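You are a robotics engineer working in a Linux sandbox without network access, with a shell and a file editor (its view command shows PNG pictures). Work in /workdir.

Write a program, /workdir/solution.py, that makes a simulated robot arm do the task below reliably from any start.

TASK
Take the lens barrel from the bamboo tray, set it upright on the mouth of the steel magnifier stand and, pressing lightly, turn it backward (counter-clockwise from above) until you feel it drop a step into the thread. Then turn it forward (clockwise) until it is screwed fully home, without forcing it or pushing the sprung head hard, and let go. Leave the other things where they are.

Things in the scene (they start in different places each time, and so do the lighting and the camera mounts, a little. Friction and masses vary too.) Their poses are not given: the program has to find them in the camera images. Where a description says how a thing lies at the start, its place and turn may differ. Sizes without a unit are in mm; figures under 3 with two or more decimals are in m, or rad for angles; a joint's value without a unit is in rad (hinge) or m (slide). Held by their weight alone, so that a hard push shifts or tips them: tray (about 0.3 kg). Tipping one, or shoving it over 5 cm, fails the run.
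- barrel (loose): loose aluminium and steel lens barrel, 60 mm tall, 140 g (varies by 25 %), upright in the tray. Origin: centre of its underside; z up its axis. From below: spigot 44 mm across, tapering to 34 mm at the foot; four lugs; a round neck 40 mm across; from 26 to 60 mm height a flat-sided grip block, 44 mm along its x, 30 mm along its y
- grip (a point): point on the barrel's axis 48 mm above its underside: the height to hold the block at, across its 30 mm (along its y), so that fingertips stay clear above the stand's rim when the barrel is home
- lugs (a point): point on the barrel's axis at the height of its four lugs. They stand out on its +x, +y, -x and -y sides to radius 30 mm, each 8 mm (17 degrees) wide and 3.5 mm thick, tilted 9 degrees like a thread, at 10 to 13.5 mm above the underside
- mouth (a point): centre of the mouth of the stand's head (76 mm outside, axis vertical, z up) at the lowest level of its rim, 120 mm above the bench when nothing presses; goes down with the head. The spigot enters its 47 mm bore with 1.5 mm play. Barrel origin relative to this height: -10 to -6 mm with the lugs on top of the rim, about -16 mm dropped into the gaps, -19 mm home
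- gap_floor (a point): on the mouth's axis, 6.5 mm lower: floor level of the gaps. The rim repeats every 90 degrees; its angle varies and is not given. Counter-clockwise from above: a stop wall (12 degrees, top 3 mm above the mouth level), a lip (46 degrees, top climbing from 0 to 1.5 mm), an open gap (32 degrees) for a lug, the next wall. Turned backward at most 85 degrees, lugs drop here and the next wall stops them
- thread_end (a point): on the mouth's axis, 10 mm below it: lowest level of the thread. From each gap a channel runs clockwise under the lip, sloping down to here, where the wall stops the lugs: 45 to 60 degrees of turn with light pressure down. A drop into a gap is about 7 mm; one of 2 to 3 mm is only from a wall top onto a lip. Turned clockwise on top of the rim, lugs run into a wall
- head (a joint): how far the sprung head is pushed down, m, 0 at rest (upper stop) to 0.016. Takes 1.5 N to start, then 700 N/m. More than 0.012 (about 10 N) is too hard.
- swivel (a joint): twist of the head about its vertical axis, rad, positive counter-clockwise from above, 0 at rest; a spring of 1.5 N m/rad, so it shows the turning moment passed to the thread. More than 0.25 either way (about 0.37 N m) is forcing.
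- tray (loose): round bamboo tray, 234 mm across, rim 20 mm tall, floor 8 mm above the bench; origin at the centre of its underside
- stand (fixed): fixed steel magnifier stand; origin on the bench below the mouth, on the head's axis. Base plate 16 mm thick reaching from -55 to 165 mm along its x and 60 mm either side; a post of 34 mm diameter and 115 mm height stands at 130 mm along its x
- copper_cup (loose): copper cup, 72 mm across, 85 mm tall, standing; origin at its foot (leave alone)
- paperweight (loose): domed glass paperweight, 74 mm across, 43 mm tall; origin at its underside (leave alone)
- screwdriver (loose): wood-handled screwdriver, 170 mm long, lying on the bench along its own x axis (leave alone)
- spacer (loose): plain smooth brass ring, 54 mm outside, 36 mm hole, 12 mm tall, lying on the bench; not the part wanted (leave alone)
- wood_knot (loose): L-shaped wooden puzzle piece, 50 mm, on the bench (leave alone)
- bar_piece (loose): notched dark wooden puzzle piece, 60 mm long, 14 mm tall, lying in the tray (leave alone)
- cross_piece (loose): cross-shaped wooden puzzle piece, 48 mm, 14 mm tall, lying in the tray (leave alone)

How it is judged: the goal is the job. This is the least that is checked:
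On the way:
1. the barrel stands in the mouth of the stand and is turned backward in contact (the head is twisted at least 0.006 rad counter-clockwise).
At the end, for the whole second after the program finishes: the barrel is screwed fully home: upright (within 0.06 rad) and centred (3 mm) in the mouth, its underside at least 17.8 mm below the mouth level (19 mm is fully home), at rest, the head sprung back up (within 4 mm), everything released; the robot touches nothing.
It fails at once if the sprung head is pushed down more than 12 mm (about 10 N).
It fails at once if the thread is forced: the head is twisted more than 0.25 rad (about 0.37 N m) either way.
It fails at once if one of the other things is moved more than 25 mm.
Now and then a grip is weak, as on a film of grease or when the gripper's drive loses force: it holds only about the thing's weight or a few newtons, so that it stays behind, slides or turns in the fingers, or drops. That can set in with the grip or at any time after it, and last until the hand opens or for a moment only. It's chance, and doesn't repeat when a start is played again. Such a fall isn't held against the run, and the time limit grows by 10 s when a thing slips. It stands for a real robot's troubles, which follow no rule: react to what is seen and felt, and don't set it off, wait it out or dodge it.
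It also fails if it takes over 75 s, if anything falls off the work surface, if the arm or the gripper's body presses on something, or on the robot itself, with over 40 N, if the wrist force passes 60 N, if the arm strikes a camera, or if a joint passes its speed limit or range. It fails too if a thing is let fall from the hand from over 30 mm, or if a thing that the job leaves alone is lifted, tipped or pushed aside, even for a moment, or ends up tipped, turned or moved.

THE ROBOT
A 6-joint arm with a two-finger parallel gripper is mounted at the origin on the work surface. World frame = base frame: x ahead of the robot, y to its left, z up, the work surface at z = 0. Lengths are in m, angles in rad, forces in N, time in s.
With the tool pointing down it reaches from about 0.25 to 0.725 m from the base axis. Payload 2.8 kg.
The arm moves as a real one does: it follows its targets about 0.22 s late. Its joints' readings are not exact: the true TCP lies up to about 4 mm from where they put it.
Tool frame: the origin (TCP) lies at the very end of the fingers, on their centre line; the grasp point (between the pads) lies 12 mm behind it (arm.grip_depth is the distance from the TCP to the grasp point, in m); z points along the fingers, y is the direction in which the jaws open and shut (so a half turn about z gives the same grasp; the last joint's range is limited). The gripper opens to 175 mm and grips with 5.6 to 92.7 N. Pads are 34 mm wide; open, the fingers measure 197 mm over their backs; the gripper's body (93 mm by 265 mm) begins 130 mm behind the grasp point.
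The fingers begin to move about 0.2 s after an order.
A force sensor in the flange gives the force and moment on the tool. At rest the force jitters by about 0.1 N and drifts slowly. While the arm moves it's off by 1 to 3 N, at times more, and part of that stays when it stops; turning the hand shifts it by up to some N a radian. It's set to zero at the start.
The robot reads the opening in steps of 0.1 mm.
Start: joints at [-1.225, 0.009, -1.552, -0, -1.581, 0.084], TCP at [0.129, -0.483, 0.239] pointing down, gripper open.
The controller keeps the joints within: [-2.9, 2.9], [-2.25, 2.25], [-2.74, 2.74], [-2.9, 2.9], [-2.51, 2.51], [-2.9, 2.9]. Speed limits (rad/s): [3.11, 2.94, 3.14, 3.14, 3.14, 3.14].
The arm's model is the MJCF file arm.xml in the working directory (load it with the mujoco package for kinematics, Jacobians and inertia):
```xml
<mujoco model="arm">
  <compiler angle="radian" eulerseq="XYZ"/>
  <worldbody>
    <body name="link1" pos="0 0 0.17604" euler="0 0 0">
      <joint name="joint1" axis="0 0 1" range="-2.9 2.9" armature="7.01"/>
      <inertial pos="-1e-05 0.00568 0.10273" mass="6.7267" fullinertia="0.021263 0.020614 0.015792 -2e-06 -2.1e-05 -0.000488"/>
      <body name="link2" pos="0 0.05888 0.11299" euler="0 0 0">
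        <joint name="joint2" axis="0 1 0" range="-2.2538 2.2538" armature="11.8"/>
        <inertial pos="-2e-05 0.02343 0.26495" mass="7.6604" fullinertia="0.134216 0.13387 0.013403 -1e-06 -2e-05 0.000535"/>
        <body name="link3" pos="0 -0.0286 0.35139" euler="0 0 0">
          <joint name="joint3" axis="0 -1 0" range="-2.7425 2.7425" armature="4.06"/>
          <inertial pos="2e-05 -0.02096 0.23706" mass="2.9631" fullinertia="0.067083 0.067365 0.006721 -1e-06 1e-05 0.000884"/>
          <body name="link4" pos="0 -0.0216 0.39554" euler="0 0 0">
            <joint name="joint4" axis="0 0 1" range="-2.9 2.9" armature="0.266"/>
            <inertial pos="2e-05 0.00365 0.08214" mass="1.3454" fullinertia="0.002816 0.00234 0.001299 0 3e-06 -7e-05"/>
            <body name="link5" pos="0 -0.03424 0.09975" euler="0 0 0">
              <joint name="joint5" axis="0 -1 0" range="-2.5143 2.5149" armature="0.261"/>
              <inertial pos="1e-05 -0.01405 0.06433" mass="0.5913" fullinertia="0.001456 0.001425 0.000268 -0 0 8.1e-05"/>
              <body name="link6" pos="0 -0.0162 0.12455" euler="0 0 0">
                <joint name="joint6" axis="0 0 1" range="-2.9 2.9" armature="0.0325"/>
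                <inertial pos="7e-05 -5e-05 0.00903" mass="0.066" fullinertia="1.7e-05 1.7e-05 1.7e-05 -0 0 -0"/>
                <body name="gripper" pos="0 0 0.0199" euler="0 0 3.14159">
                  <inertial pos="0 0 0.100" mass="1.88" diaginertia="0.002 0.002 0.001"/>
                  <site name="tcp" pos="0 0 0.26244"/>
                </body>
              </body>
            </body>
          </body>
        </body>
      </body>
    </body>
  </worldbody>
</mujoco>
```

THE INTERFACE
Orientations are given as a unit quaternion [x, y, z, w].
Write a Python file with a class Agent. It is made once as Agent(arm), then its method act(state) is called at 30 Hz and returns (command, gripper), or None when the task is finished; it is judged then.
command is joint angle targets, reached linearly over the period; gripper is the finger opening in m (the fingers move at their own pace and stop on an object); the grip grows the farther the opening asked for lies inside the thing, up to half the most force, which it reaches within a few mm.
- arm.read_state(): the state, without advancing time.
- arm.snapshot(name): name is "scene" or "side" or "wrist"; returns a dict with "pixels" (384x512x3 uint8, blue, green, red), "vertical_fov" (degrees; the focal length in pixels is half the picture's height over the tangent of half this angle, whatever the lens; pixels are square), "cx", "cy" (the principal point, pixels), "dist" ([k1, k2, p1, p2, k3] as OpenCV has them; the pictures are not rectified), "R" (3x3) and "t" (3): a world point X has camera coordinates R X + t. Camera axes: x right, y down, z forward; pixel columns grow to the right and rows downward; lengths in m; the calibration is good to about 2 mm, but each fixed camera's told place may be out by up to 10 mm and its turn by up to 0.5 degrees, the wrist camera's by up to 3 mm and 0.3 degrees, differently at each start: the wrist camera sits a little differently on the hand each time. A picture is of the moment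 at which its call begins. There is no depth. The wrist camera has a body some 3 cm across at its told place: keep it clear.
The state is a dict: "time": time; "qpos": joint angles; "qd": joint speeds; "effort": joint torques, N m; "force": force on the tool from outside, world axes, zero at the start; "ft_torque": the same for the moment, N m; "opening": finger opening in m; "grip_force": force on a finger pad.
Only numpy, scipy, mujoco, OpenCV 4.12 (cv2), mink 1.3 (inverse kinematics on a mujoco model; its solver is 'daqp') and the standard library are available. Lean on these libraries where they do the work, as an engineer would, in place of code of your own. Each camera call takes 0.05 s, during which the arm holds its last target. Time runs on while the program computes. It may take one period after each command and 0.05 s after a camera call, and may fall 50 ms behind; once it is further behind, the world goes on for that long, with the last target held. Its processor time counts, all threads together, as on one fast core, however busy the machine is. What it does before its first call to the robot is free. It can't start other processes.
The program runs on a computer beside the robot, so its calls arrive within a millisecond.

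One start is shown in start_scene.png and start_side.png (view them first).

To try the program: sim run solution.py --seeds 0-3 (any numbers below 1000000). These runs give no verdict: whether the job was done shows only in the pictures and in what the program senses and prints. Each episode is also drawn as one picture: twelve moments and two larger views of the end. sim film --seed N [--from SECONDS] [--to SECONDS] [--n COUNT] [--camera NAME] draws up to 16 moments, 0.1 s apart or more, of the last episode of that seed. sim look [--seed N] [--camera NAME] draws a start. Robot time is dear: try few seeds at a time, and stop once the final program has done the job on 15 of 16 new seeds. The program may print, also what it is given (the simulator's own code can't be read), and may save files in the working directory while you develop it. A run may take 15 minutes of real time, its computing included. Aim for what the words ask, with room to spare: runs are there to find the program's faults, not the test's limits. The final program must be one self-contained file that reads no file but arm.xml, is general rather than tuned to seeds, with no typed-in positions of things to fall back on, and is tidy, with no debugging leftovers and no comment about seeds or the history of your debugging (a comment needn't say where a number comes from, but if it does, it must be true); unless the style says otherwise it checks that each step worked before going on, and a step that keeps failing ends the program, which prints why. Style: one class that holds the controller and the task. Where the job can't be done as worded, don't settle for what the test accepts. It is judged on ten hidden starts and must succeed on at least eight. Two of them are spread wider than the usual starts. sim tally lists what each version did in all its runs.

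```bash
cd /workdir; ls -la; sim --help; cat arm.xml | head -5; nproc
```

View /workdir/start_scene.png

View /workdir/start_side.png

```text
total 588
drwxr-xr-x  3 agent agent   4096 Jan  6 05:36 .
drwxr-xr-x 23 root  root    4096 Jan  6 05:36 ..
-rw-r--r--  1 agent agent   2090 Jan  1  1970 arm.xml
drwxr-xr-x  2 agent agent   4096 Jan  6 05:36 pics
-rw-r--r--  1 agent agent 283557 Jan  1  1970 start_scene.png
-rw-r--r--  1 agent agent 295302 Jan  1  1970 start_side.png
usage: sim [-h] {run,look,film,tally} ...

positional arguments:
  {run,look,film,tally}

options:
  -h, --help            show this help message and exit
<mujoco model="arm">
  <compiler angle="radian" eulerseq="XYZ"/>
  <worldbody>
    <body name="link1" pos="0 0 0.17604" euler="0 0 0">
      <joint name="joint1" axis="0 0 1" range="-2.9 2.9" armature="7.01"/>
4
```

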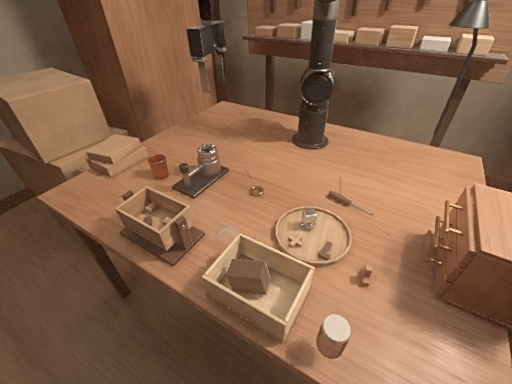

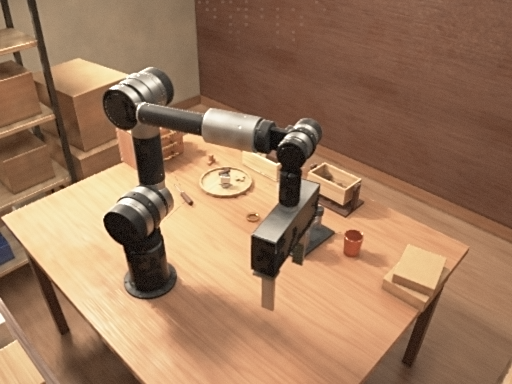

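```bash
cd /workdir; for c in run look film tally; do sim $c --help; done; ls pics; python -c "import sys;print(sys.version)"; pip list 2>/dev/null
```

```bash
cd /workdir; sim look --seed 1; sim look --seed 1 --camera wrist; sim look --seed 2 --camera scene; ls pics
```

```text
usage: sim run [-h] [--seeds SEEDS] [--film] program

positional arguments:
  program

options:
  -h, --help     show this help message and exit
  --seeds SEEDS
  --film
usage: sim look [-h] [--seed SEED] [--camera CAMERA]

options:
  -h, --help       show this help message and exit
  --seed SEED
  --camera CAMERA
usage: sim film [-h] [--seed SEED] [--from START] [--to STOP] [--n N]
                [--camera CAMERA]

options:
  -h, --help       show this help message and exit
  --seed SEED
  --from START
  --to STOP
  --n N
  --camera CAMERA
usage: sim tally [-h] [program]

positional arguments:
  program

options:
  -h, --help  show this help message and exit
3.13.15 (main, Aug  5 2026, 12:25:43) [GCC 15.3.0]
```

```text
picture: /workdir/pics/look_1.png
picture: /workdir/pics/look_2.png
picture: /workdir/pics/look_3.png
look_1.png
look_2.png
look_3.png
```

View /workdir/pics/look_1.png

View /workdir/pics/look_2.png

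View /workdir/pics/look_3.png

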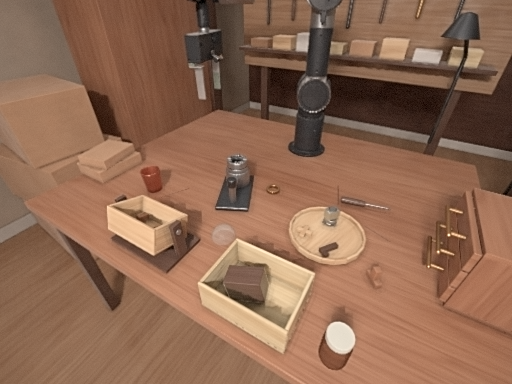

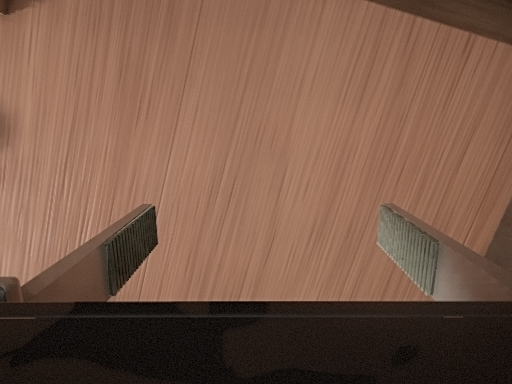

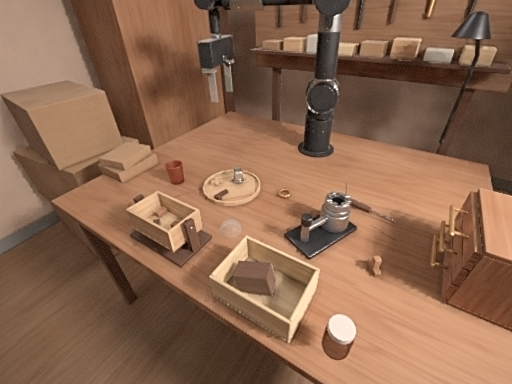

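```bash
cd /workdir; mkdir -p data; cat > probe0.py <<'E'
import numpy as np, pickle, mujoco, time, os
np.set_printoptions(precision=4, suppress=True)
class Agent:
    def __init__(s, arm): s.arm=arm
    def act(s, st):
        m=mujoco.MjModel.from_xml_path('arm.xml'); d=mujoco.MjData(m); d.qpos[:]=st['qpos']; mujoco.mj_kinematics(m,d)
        p=d.site_xpos[0]; R=d.site_xmat[0].reshape(3,3)
        print(st, p, R, [a for a in dir(s.arm) if a[0]!='_'])
        out={}
        for n in ('scene','side','wrist'):
            c=s.arm.snapshot(n); out[n]=c
            print(n,{k:v for k,v in c.items() if k!='pixels'}, -np.array(c['R']).T@c['t'])
        c=out['wrist']; print('in tool', R.T@(-np.array(c['R']).T@c['t']-p), R.T@np.array(c['R']).T)
        pickle.dump(out,open('data/p0_%d.pkl'%len([f for f in os.listdir('data') if f.startswith('p0')]),'wb'))
        return None
E
sim run probe0.py --seeds 0-1
for s in 3 4 5 6 7 8 9 10 11 12 13 14; do sim look --seed $s --camera scene; done
python - <<'E'
import cv2,numpy as np,glob
fs=[f'pics/look_{i}.png' for i in range(4,16)]
im=[cv2.imread(f) for f in fs]
cv2.imwrite('m.png',np.vstack([np.hstack(im[i:i+3]) for i in range(0,12,3)]))
E
```

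```text
seed 0: ran (1.45 s)
  peaks (forces smoothed over 0.04 s; joint_speed as a share of its limit): {'wrist_N': 0.02, 'joint_speed': 0.0}
  printed:
    {'time': 0.0, 'qpos': array([-1.2254,  0.0089, -1.553 ,  0.0001, -1.5809,  0.0836]), 'qd': array([ 0.0017, -0.001 , -0.0036, -0.0012, -0.0028, -0.0003]), 'effort': array([  0.0338, -33.7594,  25.6534,  -1.2598,  -0.0226,   0.0167]), 'force': array([0., 0., 0.]), 'ft_torque': array([-0.0001, -0.0011,  0.0006]), 'grip_force': 0.0, 'opening': 0.175001} [ 0.1293 -0.4826  0.2379] [[ 0.2588 -0.9659 -0.0003]
     [-0.9659 -0.2588  0.0012]
     [-0.0012 -0.     -1.    ]] ['MotionError', 'grip_depth', 'read_state', 'snapshot']
    scene {'vertical_fov': 74.0, 'cx': 257.38166290438613, 'cy': 190.60204398226932, 'dist': array([-0.0209,  0.    ,  0.    ,  0.    ,  0.    ]), 'R': array([[-0.5344,  0.8451,  0.0111],
           [ 0.5098,  0.3328, -0.7933],
           [-0.6742, -0.4183, -0.6087]]), 't': array([ 0.272 , -0.2131,  1.3159])} [1.1412 0.3915 0.6289]
    side {'vertical_fov': 46.615754872928484, 'cx': 257.99610460478215, 'cy': 188.55558660485502, 'dist': array([-0.1193,  0.    ,  0.    ,  0.    ,  0.    ]), 'R': array([[ 0.6847, -0.7289,  0.0043],
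           [-0.4189, -0.3984, -0.816 ],
           [ 0.5964,  0.5568, -0.5781]]), 't': array([-0.375 ,  0.3092,  1.5141])} [-0.5168 -0.9933  1.1292]
    wrist {'vertical_fov': 61.94614385069112, 'cx': 258.869125881239, 'cy': 191.55765704935988, 'dist': array([0.0071, 0.    , 0.    , 0.    , 0.    ]), 'R': array([[-0.9661, -0.2583, -0.0004],
           [-0.2519,  0.9418,  0.2226],
           [-0.0571,  0.2151, -0.9749]]), 't': array([0.008 , 0.4579, 0.5991])} [ 0.1573 -0.5581  0.4822]
    in tool [ 0.0798 -0.0075 -0.2444] [[-0.0005 -0.9752 -0.2214]
     [ 1.     -0.0004 -0.0005]
     [ 0.0004 -0.2214  0.9752]]
seed 1: ran (1.45 s)
  peaks (forces smoothed over 0.04 s; joint_speed as a share of its limit): {'wrist_N': 0.02, 'joint_speed': 0.0}
  printed:
    {'time': 0.0, 'qpos': array([-1.2254,  0.0089, -1.553 ,  0.0001, -1.5809,  0.0836]), 'qd': array([-0.0006,  0.0006, -0.0031,  0.    ,  0.0035,  0.0026]), 'effort': array([  0.0428, -33.8141,  25.6741,  -1.2536,   0.0235,   0.0389]), 'force': array([0., 0., 0.]), 'ft_torque': array([0.0123, 0.0082, 0.0046]), 'grip_force': 0.0, 'opening': 0.175001} [ 0.1293 -0.4826  0.2379] [[ 0.2588 -0.9659 -0.0003]
     [-0.9659 -0.2588  0.0012]
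     [-0.0012 -0.     -1.    ]] ['MotionError', 'grip_depth', 'read_state', 'snapshot']
    scene {'vertical_fov': 74.0, 'cx': 257.38166290438613, 'cy': 190.60204398226932, 'dist': array([-0.0209,  0.    ,  0.    ,  0.    ,  0.    ]), 'R': array([[-0.5021,  0.8648,  0.0084],
           [ 0.5106,  0.3042, -0.8042],
           [-0.698 , -0.3995, -0.5943]]), 't': array([ 0.2493, -0.2263,  1.2967])} [1.1457 0.3713 0.5866]
    side {'vertical_fov': 46.615754872928484, 'cx': 257.99610460478215, 'cy': 188.55558660485502, 'dist': array([-0.1193,  0.    ,  0.    ,  0.    ,  0.    ]), 'R': array([[ 0.6669, -0.7448, -0.0221],
           [-0.4479, -0.377 , -0.8107],
           [ 0.5955,  0.5506, -0.585 ]]), 't': array([-0.3594,  0.3268,  1.5165])} [-0.5171 -0.9794  1.1441]
    wrist {'vertical_fov': 61.94614385069112, 'cx': 258.869125881239, 'cy': 191.55765704935988, 'dist': array([0.0071, 0.    , 0.    , 0.    , 0.    ]), 'R': array([[-0.9661, -0.2583, -0.0004],
           [-0.2519,  0.9418,  0.2226],
           [-0.0571,  0.2151, -0.9749]]), 't': array([0.008 , 0.4579, 0.5991])} [ 0.1573 -0.5581  0.4822]
    in tool [ 0.0798 -0.0075 -0.2444] [[-0.0005 -0.9752 -0.2214]
     [ 1.     -0.0004 -0.0005]
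     [ 0.0004 -0.2214  0.9752]]
2 run
picture: /workdir/pics/look_4.png
picture: /workdir/pics/look_5.png
picture: /workdir/pics/look_6.png
picture: /workdir/pics/look_7.png
picture: /workdir/pics/look_8.png
picture: /workdir/pics/look_9.png
picture: /workdir/pics/look_10.png
picture: /workdir/pics/look_11.png
picture: /workdir/pics/look_12.png
picture: /workdir/pics/look_13.png
picture: /workdir/pics/look_14.png
picture: /workdir/pics/look_15.png
```

View /workdir/m.png

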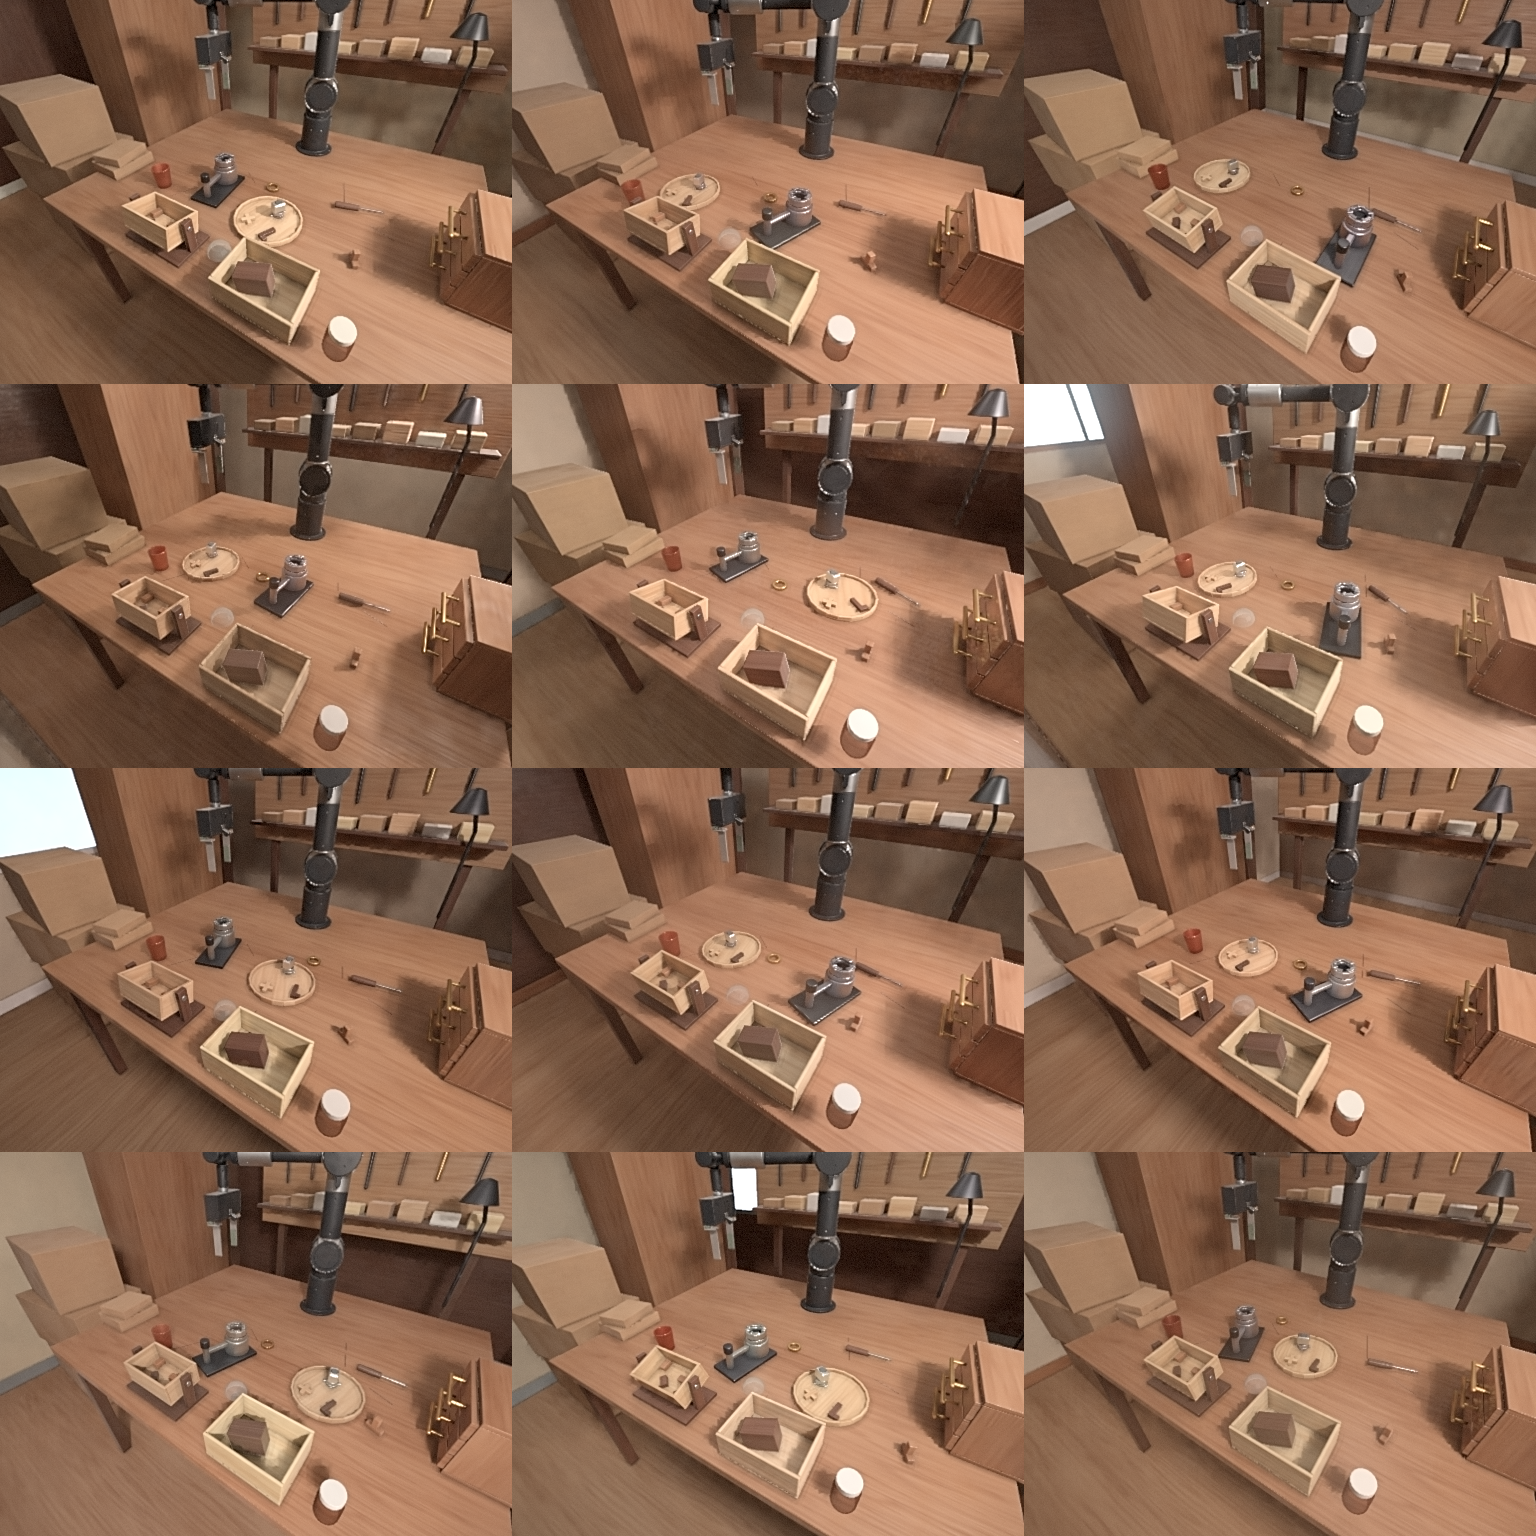

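```bash
cd /workdir; cat > base.py <<'E'
import numpy as np, pickle, mujoco, mink, os, cv2
from scipy.spatial.transform import Rotation
np.set_printoptions(precision=4, suppress=True, linewidth=200)
DT=1/30
def down(yaw):
    c,s=np.cos(yaw),np.sin(yaw); return np.array([[c,s,0],[s,-c,0],[0,0,-1.]])
class Base:
    def __init__(s, arm):
        s.arm=arm; s.m=mujoco.MjModel.from_xml_path('arm.xml'); s.d=mujoco.MjData(s.m)
        s.cfg=mink.Configuration(s.m); s.ft=mink.FrameTask('tcp','site',1.,1.)
        s.g=None; s.grip=0.175; s.shots=[]; s.log=[]
    def fk(s,q):
        s.d.qpos[:]=q; mujoco.mj_kinematics(s.m,s.d); return s.d.site_xpos[0].copy(), s.d.site_xmat[0].reshape(3,3).copy()
    def ik(s,p,yaw):
        s.ft.set_target(mink.SE3.from_rotation_and_translation(mink.SO3.from_matrix(down(yaw)),p))
        for _ in range(3): s.cfg.integrate_inplace(mink.solve_ik(s.cfg,[s.ft],1.,'daqp',1e-9),1.)
        return s.cfg.q.copy()
    def act(s,st):
        s.st=st
        if s.g is None:
            s.cfg.update(st['qpos']); s.p,R=s.fk(st['qpos']); s.yaw=np.arctan2(R[1,0],R[0,0]); s.g=s.run()
        try: next(s.g)
        except StopIteration:
            pickle.dump((s.shots,s.log),open('data/%s_%d.pkl'%(s.tag,len([f for f in os.listdir('data') if f.startswith(s.tag)])),'wb')); return None
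        s.log.append(dict(st,cmd=np.r_[s.p,s.yaw],tcp=s.fk(st['qpos'])))
        return s.ik(s.p,s.yaw), s.grip
    def move(s,p,yaw,T):
        p0,y0=s.p.copy(),s.yaw; n=int(T/DT); p=np.array(p,float)
        for i in range(1,n+1):
            u=i/n; u=u**3*(10-15*u+6*u*u); s.p=p0+u*(p-p0); s.yaw=y0+u*(yaw-y0); yield
    def wait(s,T):
        for i in range(int(T/DT)): yield
    def shot(s,n='wrist'):
        c=s.arm.snapshot(n); c['name']=n; c['q']=s.st['qpos']; c['tcp']=s.fk(s.st['qpos']); s.shots.append(c); return c
E
cat base.py > probe1.py; cat >> probe1.py <<'E'
class Agent(Base):
    tag='p1'
    def run(s):
        s.shot('scene'); s.shot('side')
        yield from s.move([0.45,0,0.33],0,2.2); yield from s.wait(.5); s.shot(); s.shot('scene')
        yield from s.move([0.45,-0.2,0.17],0,1.3); yield from s.wait(.5); s.shot()
        yield from s.move([0.45,0.15,0.17],0,1.5); yield from s.wait(.5); s.shot()
E
sim run probe1.py --seeds 0-3
python - <<'E'
import cv2,numpy as np,pickle
rows=[]
for i in range(4):
    sh,_=pickle.load(open(f'data/p1_{i}.pkl','rb')); rows.append(np.hstack([c['pixels'] for c in sh if c['name']=='wrist']))
cv2.imwrite('m.png',np.vstack(rows))
E
```

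View /workdir/m.png

```text
seed 0: ran (8.1 s)
  peaks (forces smoothed over 0.04 s; joint_speed as a share of its limit): {'wrist_N': 1.64, 'joint_speed': 0.41}
seed 1: ran (8.1 s)
  peaks (forces smoothed over 0.04 s; joint_speed as a share of its limit): {'wrist_N': 1.64, 'joint_speed': 0.41}
seed 2: ran (8.1 s)
  peaks (forces smoothed over 0.04 s; joint_speed as a share of its limit): {'wrist_N': 1.64, 'joint_speed': 0.41}
seed 3: ran (8.1 s)
  peaks (forces smoothed over 0.04 s; joint_speed as a share of its limit): {'wrist_N': 1.64, 'joint_speed': 0.41}
seed 0 drawn, picture: /workdir/pics/film_6_0.png
seed 1 drawn, picture: /workdir/pics/film_6_1.png
seed 2 drawn, picture: /workdir/pics/film_6_2.png
seed 3 drawn, picture: /workdir/pics/film_6_3.png
4 run
```

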